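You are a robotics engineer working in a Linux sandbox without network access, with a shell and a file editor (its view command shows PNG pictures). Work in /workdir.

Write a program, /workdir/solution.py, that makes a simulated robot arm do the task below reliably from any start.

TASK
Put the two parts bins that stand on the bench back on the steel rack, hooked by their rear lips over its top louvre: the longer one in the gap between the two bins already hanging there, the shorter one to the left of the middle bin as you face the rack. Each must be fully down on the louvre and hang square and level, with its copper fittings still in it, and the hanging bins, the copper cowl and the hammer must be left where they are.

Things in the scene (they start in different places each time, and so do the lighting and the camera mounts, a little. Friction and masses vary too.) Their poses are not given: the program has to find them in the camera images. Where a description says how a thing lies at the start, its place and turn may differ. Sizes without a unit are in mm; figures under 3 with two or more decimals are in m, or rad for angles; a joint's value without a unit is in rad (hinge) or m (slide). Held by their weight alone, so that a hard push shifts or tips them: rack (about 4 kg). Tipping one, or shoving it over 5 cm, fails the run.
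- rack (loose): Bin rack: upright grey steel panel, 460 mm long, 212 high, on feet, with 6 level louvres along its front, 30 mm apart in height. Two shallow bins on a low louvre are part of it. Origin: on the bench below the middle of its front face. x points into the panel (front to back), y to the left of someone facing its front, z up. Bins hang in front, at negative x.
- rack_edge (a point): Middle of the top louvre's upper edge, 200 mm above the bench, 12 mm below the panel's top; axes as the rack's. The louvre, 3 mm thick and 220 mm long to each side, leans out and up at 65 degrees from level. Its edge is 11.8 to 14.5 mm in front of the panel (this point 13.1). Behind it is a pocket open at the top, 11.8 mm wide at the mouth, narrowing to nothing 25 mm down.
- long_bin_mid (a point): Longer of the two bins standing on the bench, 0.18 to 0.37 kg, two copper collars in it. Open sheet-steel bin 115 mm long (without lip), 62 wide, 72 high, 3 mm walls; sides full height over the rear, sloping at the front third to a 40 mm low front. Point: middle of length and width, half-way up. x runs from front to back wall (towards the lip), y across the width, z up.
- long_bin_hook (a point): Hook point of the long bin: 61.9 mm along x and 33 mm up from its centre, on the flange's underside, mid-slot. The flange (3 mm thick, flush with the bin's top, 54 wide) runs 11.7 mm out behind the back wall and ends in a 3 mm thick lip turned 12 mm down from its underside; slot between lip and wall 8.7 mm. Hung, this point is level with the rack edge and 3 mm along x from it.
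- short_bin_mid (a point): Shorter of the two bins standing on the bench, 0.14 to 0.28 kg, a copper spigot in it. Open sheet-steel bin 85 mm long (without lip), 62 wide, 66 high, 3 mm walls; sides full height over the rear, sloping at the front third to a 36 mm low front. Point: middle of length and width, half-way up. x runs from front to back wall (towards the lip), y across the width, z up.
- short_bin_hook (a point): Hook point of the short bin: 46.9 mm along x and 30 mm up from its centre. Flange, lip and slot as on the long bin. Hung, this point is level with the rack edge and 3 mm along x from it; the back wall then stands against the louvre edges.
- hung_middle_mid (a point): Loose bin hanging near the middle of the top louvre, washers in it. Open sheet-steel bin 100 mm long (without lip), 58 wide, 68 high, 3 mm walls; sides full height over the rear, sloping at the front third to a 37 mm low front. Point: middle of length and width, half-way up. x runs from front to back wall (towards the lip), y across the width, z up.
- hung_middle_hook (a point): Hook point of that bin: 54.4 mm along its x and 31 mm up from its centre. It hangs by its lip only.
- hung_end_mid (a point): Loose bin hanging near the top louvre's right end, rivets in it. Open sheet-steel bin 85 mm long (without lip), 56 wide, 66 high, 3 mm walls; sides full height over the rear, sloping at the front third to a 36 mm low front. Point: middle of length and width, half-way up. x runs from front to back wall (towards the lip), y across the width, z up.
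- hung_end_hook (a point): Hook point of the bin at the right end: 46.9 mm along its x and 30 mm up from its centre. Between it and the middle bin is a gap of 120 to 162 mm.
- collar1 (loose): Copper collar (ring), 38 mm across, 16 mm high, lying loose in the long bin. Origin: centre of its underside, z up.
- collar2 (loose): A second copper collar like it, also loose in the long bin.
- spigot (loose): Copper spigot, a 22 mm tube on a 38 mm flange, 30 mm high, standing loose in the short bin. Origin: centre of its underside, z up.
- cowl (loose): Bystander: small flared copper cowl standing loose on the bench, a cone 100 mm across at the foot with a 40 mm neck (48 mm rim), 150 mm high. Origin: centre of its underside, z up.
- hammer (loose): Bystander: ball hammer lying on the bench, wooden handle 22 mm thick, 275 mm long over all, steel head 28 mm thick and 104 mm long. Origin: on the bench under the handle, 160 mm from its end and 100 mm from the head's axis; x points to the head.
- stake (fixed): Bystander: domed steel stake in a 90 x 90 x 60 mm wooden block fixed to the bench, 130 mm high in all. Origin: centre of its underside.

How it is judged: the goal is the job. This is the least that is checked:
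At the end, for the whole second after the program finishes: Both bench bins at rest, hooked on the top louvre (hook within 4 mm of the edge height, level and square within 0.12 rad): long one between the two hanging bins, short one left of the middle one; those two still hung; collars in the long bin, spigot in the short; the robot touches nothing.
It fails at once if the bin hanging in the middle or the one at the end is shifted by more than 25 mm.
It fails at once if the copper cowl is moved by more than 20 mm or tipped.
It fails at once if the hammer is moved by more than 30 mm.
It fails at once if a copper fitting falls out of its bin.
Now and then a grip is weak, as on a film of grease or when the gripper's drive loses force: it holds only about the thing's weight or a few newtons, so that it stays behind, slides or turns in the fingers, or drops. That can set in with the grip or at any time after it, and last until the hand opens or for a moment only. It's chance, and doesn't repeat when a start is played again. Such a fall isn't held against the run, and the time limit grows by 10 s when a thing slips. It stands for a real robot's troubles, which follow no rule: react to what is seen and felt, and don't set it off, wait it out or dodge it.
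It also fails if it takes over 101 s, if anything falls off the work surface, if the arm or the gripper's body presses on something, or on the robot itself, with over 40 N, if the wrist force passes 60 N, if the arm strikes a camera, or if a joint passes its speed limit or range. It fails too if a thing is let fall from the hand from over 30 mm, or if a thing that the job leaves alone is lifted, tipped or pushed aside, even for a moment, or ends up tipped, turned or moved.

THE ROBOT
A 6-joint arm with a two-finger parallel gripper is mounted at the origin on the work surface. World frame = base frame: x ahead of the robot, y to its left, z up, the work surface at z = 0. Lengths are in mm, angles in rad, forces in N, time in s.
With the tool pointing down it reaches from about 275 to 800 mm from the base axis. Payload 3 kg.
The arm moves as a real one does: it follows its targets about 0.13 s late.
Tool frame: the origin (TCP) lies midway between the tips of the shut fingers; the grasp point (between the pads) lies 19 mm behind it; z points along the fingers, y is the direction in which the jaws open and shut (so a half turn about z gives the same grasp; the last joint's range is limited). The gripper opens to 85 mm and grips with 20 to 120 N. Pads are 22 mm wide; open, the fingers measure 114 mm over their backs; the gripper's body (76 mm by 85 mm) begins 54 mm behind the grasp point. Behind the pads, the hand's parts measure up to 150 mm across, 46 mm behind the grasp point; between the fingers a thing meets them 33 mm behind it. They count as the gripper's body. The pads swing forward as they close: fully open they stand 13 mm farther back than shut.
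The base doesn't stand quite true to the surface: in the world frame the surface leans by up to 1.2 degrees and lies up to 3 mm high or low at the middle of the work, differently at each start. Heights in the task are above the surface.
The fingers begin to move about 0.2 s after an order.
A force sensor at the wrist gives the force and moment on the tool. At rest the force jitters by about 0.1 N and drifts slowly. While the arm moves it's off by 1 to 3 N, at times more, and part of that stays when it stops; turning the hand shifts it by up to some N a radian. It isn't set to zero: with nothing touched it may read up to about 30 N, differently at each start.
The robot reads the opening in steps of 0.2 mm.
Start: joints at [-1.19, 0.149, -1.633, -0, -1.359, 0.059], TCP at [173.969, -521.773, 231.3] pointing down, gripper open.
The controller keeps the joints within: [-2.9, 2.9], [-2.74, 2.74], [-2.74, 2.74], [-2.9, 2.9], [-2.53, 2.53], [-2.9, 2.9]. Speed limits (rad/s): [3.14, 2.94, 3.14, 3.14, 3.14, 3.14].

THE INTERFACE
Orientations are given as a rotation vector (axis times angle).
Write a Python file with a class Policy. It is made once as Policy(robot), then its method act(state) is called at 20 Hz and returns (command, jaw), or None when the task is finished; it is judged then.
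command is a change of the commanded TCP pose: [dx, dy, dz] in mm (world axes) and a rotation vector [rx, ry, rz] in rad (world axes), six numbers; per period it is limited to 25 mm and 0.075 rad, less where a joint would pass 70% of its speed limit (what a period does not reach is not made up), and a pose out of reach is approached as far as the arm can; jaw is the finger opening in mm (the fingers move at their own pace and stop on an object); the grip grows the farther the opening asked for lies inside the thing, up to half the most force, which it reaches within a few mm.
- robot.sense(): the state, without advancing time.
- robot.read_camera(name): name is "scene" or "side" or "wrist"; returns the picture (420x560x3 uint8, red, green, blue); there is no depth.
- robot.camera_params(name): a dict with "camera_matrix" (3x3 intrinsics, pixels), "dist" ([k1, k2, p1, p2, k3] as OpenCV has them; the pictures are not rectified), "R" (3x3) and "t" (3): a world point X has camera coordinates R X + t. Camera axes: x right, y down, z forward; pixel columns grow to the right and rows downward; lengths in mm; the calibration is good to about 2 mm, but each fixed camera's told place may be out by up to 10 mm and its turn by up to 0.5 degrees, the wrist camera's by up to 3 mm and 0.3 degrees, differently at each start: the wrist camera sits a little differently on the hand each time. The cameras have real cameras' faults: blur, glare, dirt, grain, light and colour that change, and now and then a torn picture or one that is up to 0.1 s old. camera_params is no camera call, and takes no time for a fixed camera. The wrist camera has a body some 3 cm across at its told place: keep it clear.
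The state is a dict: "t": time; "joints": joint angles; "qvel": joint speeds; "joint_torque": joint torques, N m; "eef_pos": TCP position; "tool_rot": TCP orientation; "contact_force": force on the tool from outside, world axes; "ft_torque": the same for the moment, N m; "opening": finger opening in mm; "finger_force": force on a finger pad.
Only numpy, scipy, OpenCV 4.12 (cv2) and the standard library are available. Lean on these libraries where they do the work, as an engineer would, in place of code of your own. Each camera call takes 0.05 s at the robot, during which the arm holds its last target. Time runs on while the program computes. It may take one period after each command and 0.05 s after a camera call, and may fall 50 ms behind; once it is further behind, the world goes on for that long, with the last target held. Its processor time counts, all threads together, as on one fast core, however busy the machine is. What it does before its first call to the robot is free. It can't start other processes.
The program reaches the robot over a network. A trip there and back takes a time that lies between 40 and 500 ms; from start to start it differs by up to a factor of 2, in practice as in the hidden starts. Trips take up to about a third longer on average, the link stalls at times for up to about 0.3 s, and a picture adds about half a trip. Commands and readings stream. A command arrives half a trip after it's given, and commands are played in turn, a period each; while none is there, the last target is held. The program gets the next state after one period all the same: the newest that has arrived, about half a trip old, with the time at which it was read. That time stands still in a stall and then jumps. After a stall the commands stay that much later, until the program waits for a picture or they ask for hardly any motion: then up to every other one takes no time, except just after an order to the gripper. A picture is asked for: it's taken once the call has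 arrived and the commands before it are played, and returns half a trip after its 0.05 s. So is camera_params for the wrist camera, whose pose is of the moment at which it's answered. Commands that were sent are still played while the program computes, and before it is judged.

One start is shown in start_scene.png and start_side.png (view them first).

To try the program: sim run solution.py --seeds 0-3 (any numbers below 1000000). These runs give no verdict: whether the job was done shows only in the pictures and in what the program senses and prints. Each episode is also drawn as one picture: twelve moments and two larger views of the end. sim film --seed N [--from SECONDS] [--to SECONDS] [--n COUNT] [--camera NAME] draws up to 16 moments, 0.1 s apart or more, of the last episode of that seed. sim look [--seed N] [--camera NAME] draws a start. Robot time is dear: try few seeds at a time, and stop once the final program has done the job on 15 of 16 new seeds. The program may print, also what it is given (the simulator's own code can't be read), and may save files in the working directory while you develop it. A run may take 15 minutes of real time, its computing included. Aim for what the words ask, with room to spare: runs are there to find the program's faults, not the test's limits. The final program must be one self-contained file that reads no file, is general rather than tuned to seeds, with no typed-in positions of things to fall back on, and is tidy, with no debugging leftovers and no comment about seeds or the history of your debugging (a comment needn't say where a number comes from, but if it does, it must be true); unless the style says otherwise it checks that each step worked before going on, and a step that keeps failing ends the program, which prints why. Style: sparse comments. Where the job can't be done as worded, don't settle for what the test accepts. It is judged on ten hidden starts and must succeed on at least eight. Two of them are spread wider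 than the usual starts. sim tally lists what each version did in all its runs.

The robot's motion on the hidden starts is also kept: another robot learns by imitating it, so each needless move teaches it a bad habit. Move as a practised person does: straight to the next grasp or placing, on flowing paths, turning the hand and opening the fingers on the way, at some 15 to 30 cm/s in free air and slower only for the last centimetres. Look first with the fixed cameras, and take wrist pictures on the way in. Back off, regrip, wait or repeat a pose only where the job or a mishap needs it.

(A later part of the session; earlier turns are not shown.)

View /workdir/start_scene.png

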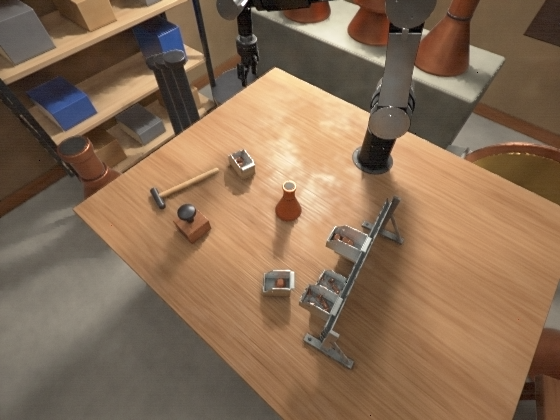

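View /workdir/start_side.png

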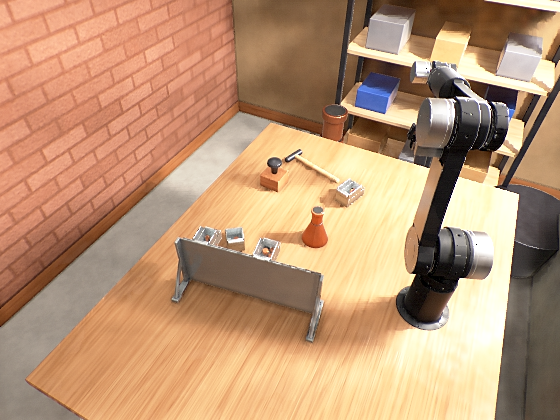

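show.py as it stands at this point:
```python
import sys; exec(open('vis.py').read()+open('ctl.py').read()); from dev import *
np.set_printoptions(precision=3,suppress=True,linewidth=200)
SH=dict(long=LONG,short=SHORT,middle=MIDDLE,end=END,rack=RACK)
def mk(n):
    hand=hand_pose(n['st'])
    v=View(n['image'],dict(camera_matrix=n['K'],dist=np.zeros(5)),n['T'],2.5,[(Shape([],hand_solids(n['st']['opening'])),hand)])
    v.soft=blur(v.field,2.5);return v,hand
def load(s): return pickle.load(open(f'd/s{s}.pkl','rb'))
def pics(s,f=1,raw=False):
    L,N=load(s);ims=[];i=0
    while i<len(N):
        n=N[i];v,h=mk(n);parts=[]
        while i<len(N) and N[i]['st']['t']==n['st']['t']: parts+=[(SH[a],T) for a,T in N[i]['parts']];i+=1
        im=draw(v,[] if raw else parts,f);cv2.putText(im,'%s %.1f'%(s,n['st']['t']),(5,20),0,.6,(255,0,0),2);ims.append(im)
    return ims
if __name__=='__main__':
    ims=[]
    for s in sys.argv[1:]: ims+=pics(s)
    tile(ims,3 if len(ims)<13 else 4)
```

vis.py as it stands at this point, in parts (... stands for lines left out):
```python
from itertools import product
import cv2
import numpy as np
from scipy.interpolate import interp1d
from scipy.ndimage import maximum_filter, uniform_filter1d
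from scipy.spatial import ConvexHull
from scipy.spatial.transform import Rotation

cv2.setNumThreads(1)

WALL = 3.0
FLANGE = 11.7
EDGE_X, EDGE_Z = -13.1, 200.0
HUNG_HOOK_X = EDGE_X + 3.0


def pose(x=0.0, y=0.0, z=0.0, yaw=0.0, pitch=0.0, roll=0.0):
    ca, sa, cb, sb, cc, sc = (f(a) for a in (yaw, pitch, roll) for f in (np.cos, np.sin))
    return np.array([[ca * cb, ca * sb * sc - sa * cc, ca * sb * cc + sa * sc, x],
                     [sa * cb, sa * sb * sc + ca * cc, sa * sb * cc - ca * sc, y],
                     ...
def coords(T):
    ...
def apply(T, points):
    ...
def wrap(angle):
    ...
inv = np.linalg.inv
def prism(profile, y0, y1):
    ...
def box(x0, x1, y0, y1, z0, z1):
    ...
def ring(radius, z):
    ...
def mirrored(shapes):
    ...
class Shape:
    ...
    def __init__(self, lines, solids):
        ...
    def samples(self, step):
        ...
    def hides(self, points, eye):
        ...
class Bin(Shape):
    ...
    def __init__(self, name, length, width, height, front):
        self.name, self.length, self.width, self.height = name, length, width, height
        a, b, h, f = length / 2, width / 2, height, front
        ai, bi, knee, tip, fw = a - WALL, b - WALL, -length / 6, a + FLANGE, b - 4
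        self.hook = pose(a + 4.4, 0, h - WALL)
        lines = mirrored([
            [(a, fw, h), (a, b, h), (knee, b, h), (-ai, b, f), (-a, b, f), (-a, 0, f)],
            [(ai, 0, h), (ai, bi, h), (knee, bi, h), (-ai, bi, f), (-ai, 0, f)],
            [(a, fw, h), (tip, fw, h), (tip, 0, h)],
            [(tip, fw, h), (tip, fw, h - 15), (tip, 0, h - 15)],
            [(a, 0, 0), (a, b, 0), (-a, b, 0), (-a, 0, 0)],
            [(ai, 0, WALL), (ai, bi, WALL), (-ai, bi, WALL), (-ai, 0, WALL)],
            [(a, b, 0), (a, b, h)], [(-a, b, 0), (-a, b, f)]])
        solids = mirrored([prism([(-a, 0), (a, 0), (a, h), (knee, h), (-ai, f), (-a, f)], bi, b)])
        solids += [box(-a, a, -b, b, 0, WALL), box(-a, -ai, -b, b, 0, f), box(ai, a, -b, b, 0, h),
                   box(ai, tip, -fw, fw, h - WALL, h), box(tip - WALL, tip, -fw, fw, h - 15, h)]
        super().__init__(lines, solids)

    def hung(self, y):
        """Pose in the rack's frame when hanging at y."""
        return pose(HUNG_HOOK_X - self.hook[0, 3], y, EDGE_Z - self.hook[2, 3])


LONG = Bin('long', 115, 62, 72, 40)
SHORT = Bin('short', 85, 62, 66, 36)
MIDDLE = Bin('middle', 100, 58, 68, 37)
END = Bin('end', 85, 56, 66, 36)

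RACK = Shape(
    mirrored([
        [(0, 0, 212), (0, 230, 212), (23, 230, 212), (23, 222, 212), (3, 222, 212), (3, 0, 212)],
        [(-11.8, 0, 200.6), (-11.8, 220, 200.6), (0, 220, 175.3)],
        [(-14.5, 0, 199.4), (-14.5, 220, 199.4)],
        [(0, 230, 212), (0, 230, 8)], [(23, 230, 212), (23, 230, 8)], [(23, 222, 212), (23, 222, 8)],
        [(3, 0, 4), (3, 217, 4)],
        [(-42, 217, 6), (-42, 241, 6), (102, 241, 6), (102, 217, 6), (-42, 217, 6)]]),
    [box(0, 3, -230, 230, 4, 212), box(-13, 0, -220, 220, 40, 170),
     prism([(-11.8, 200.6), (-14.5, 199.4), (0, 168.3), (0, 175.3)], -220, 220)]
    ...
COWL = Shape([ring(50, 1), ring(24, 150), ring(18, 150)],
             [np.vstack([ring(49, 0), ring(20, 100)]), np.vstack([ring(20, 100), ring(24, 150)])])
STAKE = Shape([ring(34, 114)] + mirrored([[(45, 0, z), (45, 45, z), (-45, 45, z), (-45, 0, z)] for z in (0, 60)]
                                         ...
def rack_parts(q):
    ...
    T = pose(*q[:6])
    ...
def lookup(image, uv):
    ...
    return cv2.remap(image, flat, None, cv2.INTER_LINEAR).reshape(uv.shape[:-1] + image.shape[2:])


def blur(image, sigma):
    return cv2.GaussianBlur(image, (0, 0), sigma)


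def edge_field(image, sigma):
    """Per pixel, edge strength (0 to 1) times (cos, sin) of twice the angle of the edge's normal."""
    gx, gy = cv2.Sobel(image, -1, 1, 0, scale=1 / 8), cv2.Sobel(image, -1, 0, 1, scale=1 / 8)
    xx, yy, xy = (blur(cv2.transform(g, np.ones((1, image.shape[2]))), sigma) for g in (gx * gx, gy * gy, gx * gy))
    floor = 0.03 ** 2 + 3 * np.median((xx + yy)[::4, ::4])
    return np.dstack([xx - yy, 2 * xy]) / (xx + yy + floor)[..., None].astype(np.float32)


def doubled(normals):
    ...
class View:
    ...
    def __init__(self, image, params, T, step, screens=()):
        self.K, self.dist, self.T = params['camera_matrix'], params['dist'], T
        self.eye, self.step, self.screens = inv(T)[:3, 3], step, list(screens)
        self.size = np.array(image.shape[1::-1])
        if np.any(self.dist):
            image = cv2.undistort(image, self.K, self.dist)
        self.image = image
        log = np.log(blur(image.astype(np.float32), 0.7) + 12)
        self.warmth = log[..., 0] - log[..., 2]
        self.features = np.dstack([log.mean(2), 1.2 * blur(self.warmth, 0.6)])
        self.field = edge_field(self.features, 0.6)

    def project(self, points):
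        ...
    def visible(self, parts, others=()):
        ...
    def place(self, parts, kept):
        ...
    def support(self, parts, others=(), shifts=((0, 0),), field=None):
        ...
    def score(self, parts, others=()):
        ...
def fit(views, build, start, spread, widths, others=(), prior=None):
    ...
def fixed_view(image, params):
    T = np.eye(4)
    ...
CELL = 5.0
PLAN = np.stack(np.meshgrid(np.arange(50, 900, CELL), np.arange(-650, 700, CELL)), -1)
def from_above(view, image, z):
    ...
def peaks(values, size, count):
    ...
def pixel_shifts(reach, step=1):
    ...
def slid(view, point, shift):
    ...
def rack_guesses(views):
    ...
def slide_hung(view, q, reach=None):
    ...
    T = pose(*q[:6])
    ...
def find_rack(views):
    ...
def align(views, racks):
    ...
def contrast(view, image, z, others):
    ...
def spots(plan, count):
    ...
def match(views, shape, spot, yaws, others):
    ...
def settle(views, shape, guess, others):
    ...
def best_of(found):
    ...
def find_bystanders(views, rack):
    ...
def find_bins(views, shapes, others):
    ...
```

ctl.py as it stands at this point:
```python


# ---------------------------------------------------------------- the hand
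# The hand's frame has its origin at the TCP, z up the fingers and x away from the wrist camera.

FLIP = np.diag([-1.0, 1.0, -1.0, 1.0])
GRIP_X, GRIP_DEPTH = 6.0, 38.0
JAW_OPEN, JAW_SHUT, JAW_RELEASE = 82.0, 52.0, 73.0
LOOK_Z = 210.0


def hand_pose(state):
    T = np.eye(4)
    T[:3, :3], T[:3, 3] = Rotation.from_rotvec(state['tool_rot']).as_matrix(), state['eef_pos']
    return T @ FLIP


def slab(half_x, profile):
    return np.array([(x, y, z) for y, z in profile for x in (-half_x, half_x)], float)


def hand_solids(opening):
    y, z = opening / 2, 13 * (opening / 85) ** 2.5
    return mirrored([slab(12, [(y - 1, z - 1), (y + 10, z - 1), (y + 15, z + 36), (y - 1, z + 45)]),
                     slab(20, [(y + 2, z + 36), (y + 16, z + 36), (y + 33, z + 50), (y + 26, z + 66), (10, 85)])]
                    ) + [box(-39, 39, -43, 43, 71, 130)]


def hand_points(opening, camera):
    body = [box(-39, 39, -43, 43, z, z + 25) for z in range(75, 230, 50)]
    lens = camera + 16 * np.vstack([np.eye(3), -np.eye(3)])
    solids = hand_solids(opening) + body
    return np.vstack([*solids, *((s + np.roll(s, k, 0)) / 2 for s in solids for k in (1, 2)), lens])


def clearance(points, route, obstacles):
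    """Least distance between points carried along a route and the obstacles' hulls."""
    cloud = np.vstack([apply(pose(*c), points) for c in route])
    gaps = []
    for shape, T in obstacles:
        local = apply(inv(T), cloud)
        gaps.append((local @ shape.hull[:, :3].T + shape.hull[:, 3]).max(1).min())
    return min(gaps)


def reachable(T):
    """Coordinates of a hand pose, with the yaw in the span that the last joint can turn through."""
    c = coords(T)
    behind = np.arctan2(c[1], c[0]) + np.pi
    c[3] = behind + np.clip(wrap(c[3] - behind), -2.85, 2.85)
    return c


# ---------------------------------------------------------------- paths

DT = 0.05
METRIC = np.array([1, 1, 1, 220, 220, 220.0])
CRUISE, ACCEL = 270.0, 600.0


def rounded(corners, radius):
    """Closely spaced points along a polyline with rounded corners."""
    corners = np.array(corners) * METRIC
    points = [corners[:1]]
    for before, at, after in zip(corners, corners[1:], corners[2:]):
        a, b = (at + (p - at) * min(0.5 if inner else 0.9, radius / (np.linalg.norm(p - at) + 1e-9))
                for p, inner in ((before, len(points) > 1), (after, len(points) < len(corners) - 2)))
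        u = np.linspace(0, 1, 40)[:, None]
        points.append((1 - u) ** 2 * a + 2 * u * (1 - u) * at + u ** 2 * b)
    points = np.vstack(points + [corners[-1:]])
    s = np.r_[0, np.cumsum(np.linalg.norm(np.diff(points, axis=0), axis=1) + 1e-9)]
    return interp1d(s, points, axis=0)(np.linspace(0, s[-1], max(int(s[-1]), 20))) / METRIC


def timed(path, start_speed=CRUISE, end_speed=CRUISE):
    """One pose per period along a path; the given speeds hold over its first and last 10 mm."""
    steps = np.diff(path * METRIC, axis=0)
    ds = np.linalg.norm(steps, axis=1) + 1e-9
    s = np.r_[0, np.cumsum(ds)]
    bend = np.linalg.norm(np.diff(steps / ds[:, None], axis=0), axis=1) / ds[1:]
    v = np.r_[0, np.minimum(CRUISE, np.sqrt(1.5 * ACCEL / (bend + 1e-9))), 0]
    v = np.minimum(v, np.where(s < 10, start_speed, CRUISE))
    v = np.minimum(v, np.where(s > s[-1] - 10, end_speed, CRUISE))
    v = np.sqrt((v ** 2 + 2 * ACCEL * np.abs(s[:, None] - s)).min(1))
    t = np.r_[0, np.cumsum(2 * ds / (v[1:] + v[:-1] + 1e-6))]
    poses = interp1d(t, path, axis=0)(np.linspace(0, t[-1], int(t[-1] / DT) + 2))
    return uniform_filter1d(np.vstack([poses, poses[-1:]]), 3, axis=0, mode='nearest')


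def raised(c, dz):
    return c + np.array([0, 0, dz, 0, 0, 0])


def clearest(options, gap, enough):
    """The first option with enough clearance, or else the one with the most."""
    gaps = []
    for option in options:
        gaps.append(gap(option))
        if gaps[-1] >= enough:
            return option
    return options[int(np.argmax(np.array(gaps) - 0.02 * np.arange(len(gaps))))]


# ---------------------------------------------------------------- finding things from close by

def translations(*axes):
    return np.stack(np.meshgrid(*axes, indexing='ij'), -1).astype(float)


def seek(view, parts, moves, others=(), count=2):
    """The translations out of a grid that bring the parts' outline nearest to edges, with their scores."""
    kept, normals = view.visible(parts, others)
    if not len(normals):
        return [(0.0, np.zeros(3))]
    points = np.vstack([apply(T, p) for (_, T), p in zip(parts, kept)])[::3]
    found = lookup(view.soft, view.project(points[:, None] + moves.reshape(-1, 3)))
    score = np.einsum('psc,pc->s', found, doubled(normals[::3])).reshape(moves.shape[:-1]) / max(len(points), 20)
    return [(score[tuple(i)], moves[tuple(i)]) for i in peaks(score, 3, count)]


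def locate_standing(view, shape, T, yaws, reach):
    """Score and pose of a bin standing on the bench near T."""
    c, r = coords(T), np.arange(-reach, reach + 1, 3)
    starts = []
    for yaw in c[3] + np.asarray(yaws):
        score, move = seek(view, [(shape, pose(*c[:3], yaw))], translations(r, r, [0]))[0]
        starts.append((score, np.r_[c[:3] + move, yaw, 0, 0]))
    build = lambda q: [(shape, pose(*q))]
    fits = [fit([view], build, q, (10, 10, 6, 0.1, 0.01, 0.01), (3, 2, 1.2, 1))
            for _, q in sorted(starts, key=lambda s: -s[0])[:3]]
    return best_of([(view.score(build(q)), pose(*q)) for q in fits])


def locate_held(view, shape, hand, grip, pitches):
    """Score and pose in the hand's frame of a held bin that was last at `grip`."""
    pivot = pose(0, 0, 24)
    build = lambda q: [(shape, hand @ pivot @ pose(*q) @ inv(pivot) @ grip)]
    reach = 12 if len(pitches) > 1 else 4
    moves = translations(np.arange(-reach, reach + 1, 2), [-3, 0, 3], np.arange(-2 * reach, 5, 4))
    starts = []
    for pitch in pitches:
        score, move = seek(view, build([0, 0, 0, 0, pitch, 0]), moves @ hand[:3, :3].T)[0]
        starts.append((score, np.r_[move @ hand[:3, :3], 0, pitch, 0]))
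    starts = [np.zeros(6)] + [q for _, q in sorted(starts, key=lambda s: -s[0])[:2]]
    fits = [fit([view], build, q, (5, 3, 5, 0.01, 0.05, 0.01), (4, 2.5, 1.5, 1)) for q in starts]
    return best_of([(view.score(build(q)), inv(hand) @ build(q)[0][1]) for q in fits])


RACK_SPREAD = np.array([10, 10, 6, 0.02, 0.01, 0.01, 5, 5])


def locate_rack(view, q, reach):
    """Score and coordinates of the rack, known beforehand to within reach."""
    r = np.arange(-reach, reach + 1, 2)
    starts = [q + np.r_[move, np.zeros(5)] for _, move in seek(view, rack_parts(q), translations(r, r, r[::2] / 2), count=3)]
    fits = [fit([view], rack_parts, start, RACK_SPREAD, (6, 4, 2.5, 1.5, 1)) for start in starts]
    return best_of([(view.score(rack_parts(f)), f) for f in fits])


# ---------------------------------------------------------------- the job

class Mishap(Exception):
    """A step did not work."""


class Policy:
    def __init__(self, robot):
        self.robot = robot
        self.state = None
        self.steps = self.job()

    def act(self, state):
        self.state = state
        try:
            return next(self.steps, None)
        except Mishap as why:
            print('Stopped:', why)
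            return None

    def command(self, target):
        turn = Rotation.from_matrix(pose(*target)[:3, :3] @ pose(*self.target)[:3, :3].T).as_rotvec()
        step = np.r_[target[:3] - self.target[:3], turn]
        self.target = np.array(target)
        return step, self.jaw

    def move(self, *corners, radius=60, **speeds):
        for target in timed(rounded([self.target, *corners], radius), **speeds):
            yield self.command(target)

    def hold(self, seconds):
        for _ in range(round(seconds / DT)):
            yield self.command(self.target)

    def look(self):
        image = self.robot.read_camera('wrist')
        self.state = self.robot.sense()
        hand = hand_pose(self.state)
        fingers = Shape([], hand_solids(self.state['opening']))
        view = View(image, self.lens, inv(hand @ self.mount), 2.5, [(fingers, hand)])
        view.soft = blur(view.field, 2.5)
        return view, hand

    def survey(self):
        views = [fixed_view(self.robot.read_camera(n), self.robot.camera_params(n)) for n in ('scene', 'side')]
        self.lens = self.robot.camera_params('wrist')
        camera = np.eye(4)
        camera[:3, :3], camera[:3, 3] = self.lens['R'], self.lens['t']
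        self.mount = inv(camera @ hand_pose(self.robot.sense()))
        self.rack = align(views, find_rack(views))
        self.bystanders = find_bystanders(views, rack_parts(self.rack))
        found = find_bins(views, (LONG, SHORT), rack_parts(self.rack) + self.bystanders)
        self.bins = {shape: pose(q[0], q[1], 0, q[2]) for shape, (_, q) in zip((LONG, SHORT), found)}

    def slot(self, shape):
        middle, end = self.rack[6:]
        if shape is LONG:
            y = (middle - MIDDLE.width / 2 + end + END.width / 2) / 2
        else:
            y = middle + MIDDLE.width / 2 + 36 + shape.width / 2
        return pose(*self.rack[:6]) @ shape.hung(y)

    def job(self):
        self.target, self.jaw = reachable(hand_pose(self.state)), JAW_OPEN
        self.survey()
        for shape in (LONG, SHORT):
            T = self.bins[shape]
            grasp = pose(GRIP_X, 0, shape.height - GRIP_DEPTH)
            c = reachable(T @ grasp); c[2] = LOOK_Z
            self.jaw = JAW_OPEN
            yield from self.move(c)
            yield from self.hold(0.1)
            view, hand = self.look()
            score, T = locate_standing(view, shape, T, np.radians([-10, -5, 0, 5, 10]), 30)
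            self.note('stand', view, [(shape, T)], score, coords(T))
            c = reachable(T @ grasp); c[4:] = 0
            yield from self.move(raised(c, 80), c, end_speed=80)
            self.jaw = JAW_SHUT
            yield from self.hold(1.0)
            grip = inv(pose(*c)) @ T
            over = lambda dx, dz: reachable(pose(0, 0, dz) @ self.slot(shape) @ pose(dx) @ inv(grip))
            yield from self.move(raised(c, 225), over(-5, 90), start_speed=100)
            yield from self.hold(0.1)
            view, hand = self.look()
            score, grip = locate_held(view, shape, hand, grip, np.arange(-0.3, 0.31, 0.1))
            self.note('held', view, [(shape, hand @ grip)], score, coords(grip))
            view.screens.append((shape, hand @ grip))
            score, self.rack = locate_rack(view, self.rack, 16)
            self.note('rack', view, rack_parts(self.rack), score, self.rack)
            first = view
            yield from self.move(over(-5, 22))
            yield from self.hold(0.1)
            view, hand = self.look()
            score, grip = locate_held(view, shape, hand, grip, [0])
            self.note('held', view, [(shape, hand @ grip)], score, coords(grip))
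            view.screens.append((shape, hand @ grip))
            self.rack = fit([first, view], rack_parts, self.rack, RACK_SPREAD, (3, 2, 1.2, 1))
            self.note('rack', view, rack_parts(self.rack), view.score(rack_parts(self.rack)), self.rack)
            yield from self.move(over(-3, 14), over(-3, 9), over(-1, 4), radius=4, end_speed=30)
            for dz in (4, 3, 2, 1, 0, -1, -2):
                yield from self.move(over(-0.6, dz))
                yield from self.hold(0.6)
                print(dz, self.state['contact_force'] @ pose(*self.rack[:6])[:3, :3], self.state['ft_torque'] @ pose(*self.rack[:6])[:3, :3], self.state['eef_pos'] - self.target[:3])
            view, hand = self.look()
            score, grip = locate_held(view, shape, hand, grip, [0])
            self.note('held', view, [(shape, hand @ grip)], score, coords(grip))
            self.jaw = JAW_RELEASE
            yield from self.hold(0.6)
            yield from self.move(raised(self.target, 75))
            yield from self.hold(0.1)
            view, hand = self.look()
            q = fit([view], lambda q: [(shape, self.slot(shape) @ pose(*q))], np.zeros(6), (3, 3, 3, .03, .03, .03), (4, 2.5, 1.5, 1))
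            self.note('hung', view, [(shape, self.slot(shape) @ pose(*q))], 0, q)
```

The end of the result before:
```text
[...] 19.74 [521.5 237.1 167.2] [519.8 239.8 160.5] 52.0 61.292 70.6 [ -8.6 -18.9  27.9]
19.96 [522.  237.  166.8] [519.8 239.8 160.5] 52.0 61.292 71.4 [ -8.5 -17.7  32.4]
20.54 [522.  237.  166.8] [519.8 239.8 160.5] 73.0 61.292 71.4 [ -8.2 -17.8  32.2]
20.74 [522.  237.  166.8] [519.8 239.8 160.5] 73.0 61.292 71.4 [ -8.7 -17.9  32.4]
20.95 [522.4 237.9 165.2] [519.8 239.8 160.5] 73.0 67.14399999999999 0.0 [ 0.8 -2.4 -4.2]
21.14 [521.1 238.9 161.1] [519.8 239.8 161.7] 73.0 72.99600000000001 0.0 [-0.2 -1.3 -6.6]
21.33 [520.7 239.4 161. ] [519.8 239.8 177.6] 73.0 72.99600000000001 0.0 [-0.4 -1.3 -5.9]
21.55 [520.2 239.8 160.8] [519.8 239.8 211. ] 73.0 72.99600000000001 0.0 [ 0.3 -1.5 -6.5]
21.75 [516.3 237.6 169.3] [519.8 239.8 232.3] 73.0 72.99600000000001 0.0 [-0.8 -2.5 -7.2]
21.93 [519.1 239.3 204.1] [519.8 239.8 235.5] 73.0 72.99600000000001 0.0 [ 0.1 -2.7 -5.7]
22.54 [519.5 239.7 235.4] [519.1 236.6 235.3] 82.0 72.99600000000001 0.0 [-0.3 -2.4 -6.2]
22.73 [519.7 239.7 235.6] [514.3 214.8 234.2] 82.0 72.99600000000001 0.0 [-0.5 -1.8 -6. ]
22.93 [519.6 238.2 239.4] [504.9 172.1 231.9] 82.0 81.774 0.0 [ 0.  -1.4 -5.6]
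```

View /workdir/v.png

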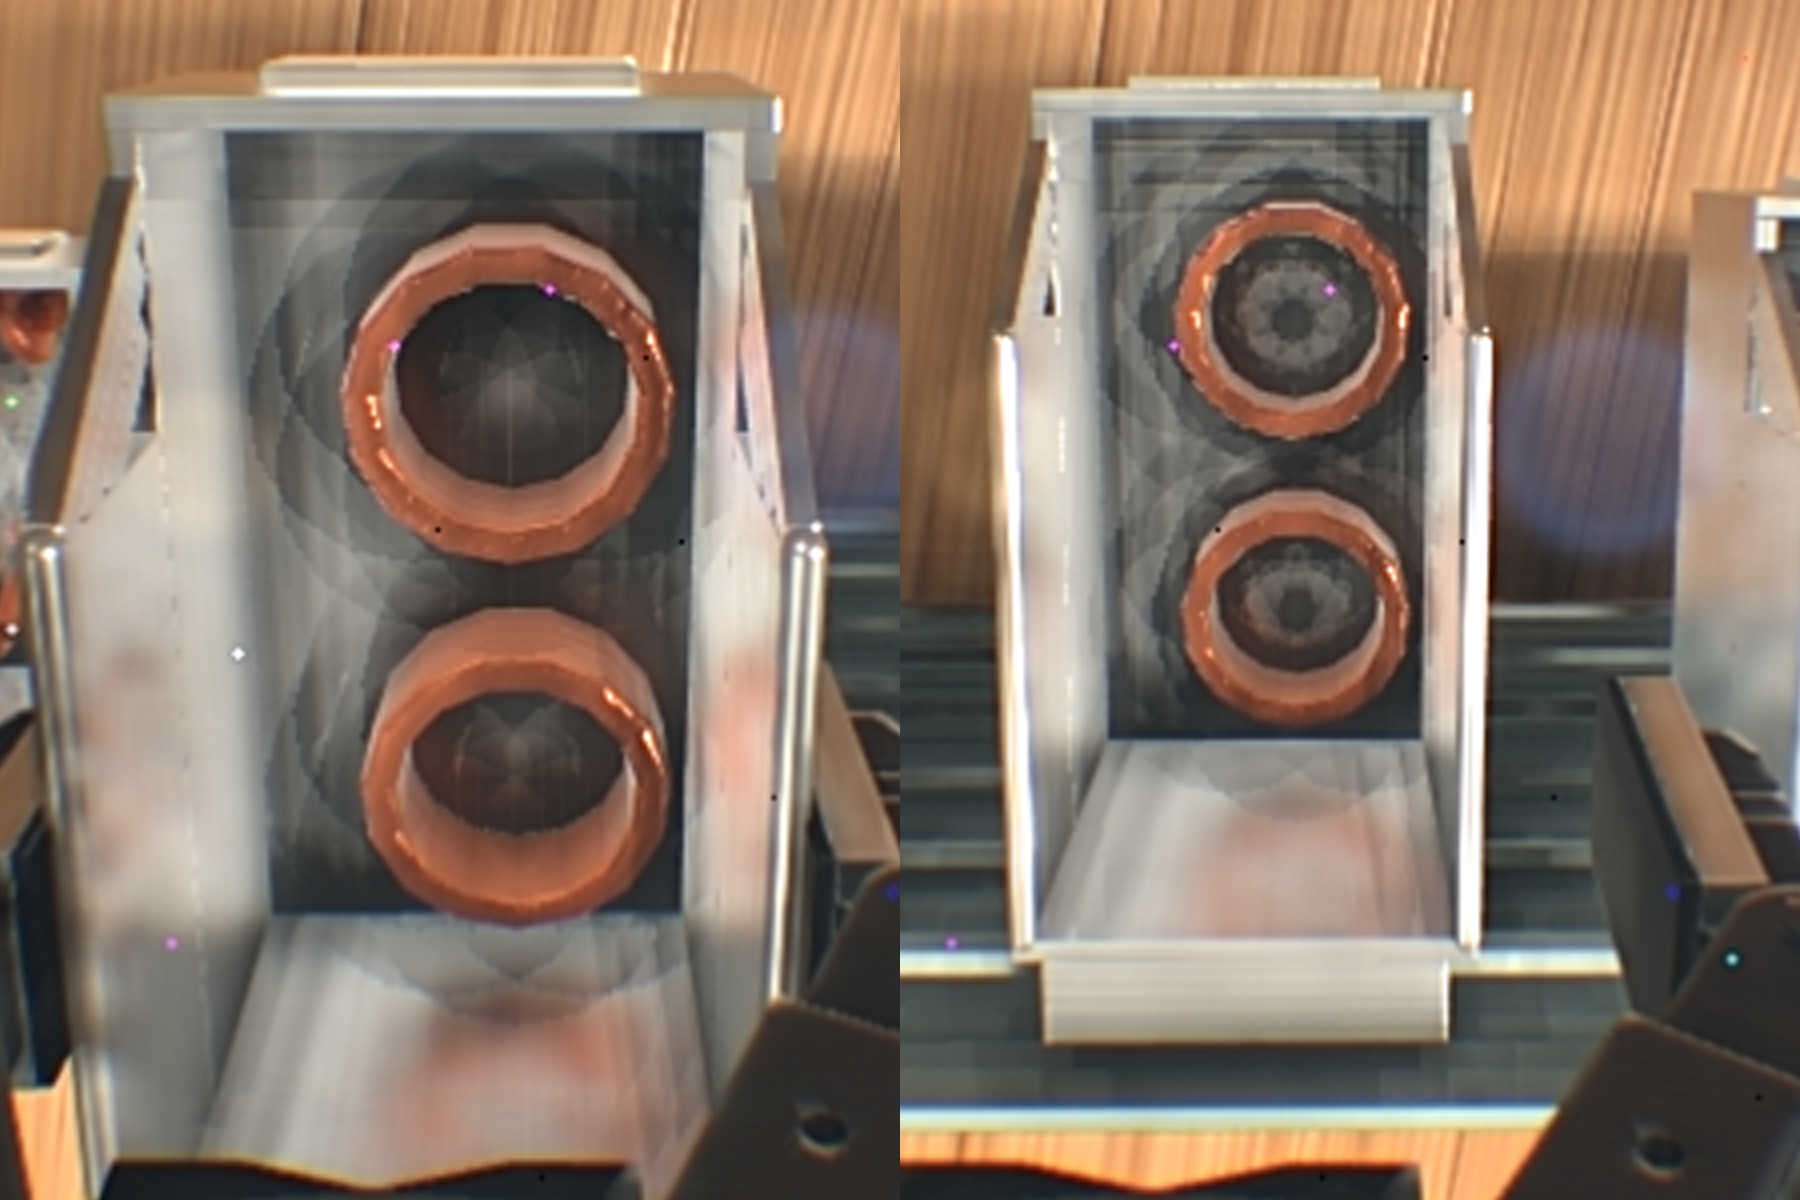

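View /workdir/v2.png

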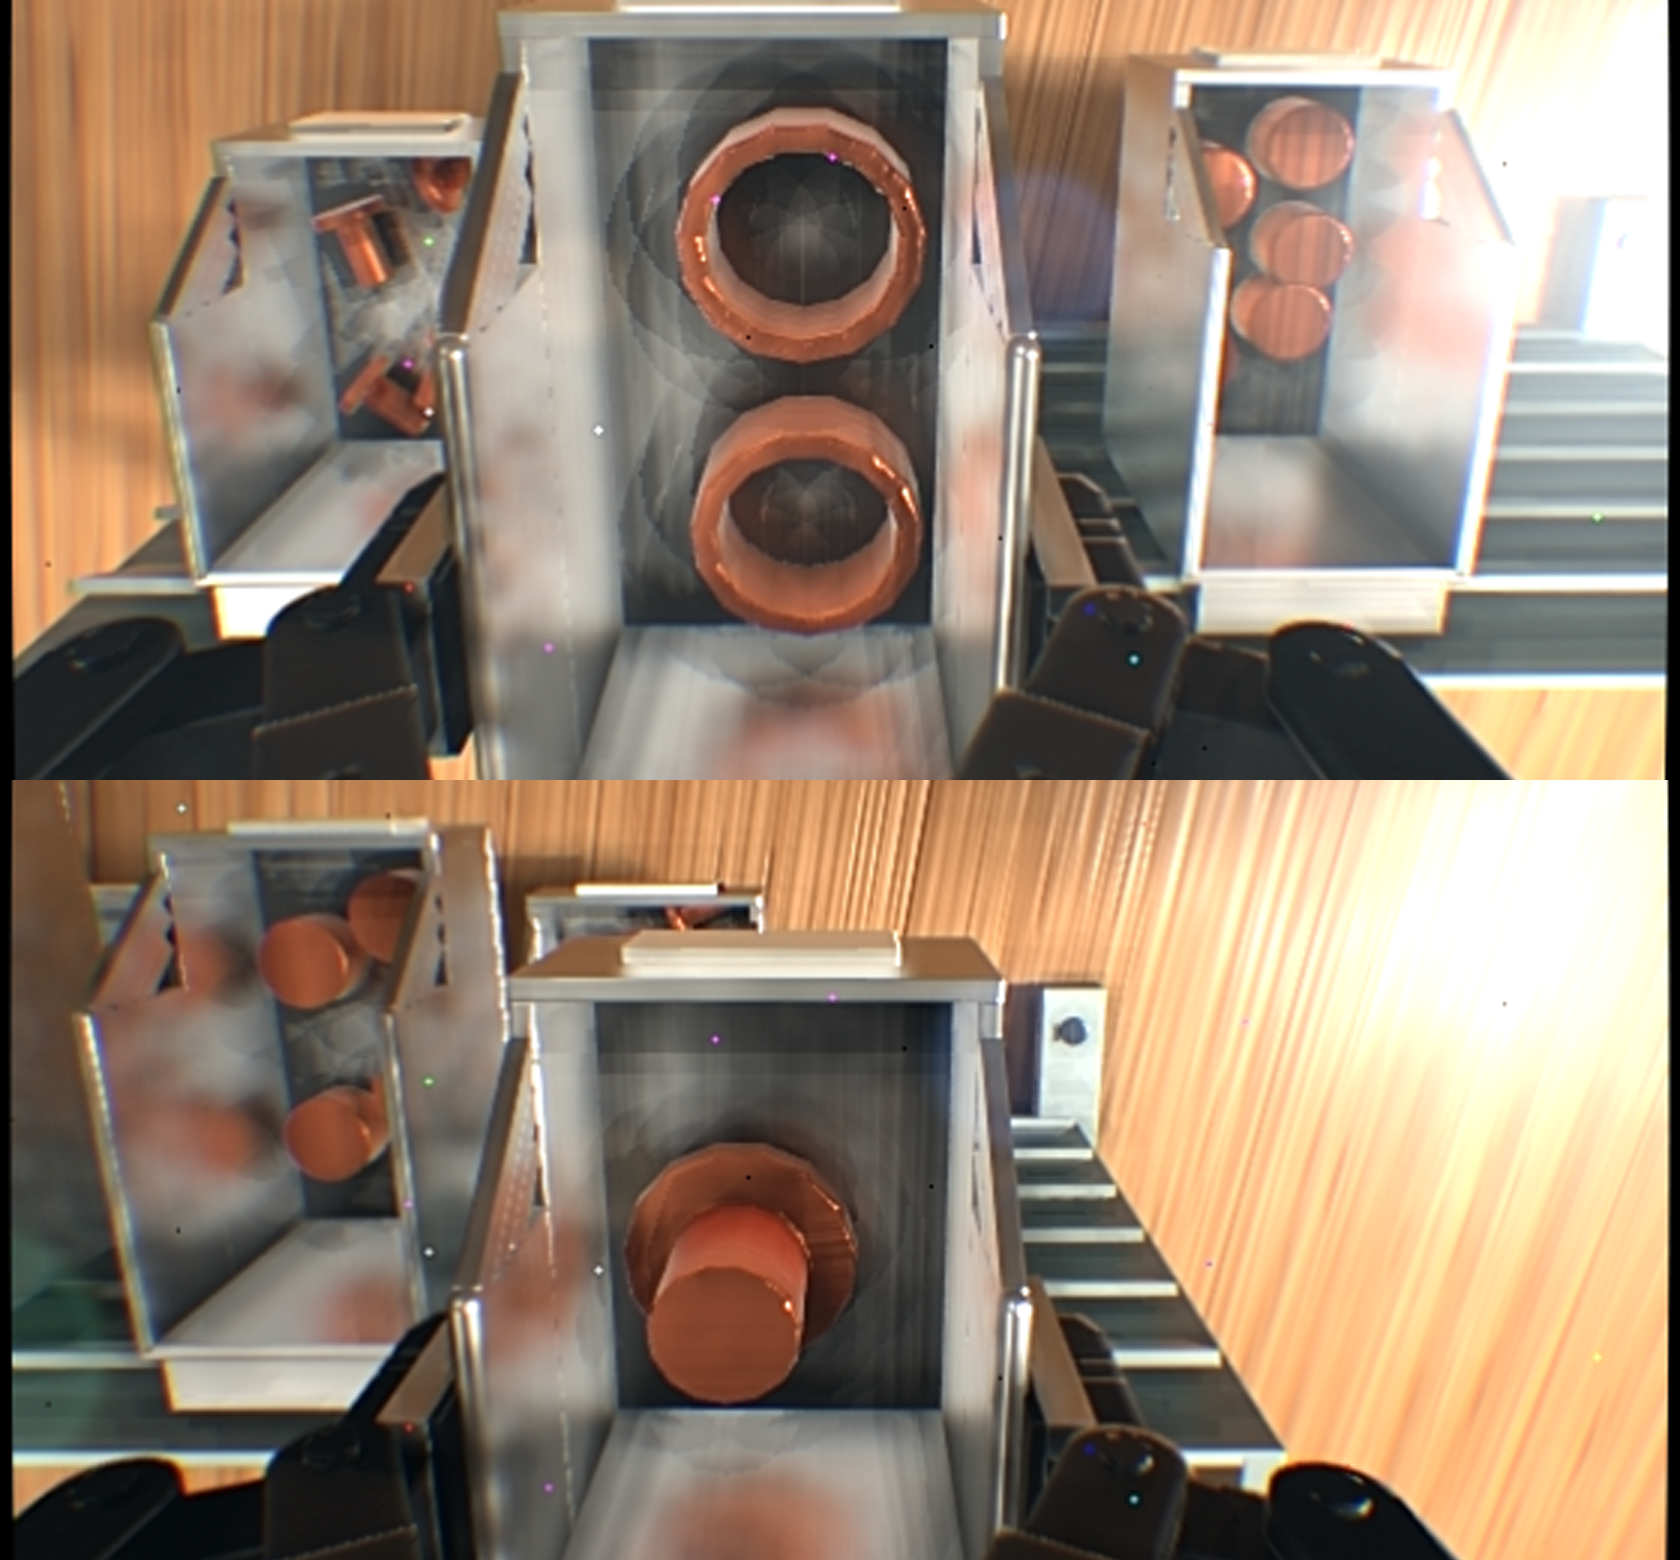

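```bash
cd /workdir; python3 - <<'E'
s=open('vis.py').read()
a=s.index("        ai, bi, knee, tip, fw =");b=s.index("        super().__init__(lines, solids)")
s=s[:a]+'''        ai, bi, toe, knee, tip, fw = a - WALL, b - WALL, 7 - a, -length / 6, a + FLANGE, b - 4
        self.hook = pose(a + 4.4, 0, h - WALL)
        lines = mirrored([
            [(a, fw, h), (a, b + BEAD, h), (knee, b + BEAD, h)], [(ai, 0, h), (ai, bi - BEAD, h), (knee, bi - BEAD, h)],
            [(knee, b, h), (toe, b, f), (-a, b, f), (-a, 0, f)], [(-ai, bi, f), (-ai, 0, f)],
            [(a, fw, h), (tip, fw, h), (tip, 0, h)],
            [(tip, fw, h), (tip, fw, h - 15), (tip, 0, h - 15)],
            [(a, 0, 0), (a, b, 0), (-a, b, 0), (-a, b / 2, 0)],
            [(ai, 0, WALL), (ai, bi, WALL), (-ai, bi, WALL), (-ai, 0, WALL)],
            [(a, b, 0), (a, b, h)], [(-a, b, 0), (-a, b, f)]])
        solids = mirrored([prism([(toe, 0), (a, 0), (a, h), (knee, h), (toe, f)], bi, b), box(-a, toe, bi, b, 0, f)])
        solids += [box(-a, a, -b, b, 0, WALL), box(-a, -ai, -b, b, 0, f), box(ai, a, -b, b, 0, h),
                   box(ai, tip, -fw, fw, h - WALL, h), box(tip - WALL, tip, -fw, fw, h - 15, h)]
'''+s[b:]
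s=s.replace("FLANGE = 11.7\n","FLANGE = 11.7\nBEAD = 0.2\n")
s=s.replace("[(-42, 217, 6), (-42, 241, 6), (102, 241, 6), (102, 217, 6), (-42, 217, 6)]]),","[(-46, 217, 6), (-46, 241, 6), (102, 241, 6), (102, 217, 6), (-46, 217, 6)]]),")
s=s.replace("""def edge_field(image, sigma):""","""def edge_field(image, sigma, surround=0.0):""")
s=s.replace("""    return np.dstack([xx - yy, 2 * xy]) / (xx + yy + floor)[..., None].astype(np.float32)""","""    energy = (xx + yy + 2 * blur(xx + yy, surround)) / 3 if surround else xx + yy
    return np.dstack([xx - yy, 2 * xy]) / (energy + floor)[..., None].astype(np.float32)""")
s=s.replace("self.field = edge_field(self.features, 0.6)","self.field = edge_field(self.features, 0.6, 2.0 if screens else 0)")
open('vis.py','w').write(s)
s=open('ctl.py').read()
s=s.replace("""    return mirrored([slab(12, [(y - 1, z - 1), (y + 10, z - 1), (y + 15, z + 36), (y - 1, z + 45)]),
                     slab(20, [(y + 2, z + 36), (y + 16, z + 36), (y + 33, z + 50), (y + 26, z + 66), (10, 85)])]
                    ) + [box(-39, 39, -43, 43, 71, 130)]""","""    return mirrored([slab(12, [(y + 1, z - 1), (y + 10, z - 1), (y + 16, z + 34), (y + 1, z + 40)]),
                     slab(20, [(y + 1, z + 42), (y + 13, z + 42), (y + 5, z + 75), (y - 14, z + 75)]),
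                     slab(14, [(y + 12, z + 40), (y + 34, z + 40), (y + 34, z + 80), (y, z + 80)])]
                    ) + [box(-20, 20, -43, 43, 83, 130)]""")
open('ctl.py','w').write(s)
E
cat > t5.py <<'E'
from show import *
L,N=load(2);ims=[]
for i in [1,8]:
    v,h=mk(N[i]);sh=SH[N[i]['parts'][0][0]]
    g0=inv(pose(GRIP_X,0,sh.height-GRIP_DEPTH))
    sc,g=locate_held(v,sh,h,g0,np.arange(-.3,.31,.1));print(sc,coords(g))
    v.screens.append((sh,h@g))
    sc,q=locate_rack(v,np.array(N[8 +1]['a'][1]),16);print(sc,q)
    v.screens.pop()
    im=draw(v,[(sh,h@g)]+rack_parts(q),3)
    for sol in hand_solids(N[i]['st']['opening']):
        cv2.polylines(im,[cv2.convexHull(np.int32(v.project(apply(h,sol))*3+1))],True,(0,0,255))
    ims.append(im[300:1200])
tile(ims,1)
E
python3 t5.py
```

View /workdir/v.png

```text
0.7719989581032108 [ -4.813   1.184 -36.663   0.002  -0.032   0.019]
0.7265719361247553 [ 431.75   298.119    2.253    1.724   -0.025   -0.002   22.919 -175.809]
0.9668036218252779 [ -5.556   2.114 -30.022  -0.003  -0.015   0.005]
0.7835706534391356 [ 445.67   295.76     1.9      1.731   -0.008   -0.005   35.544 -175.604]
```

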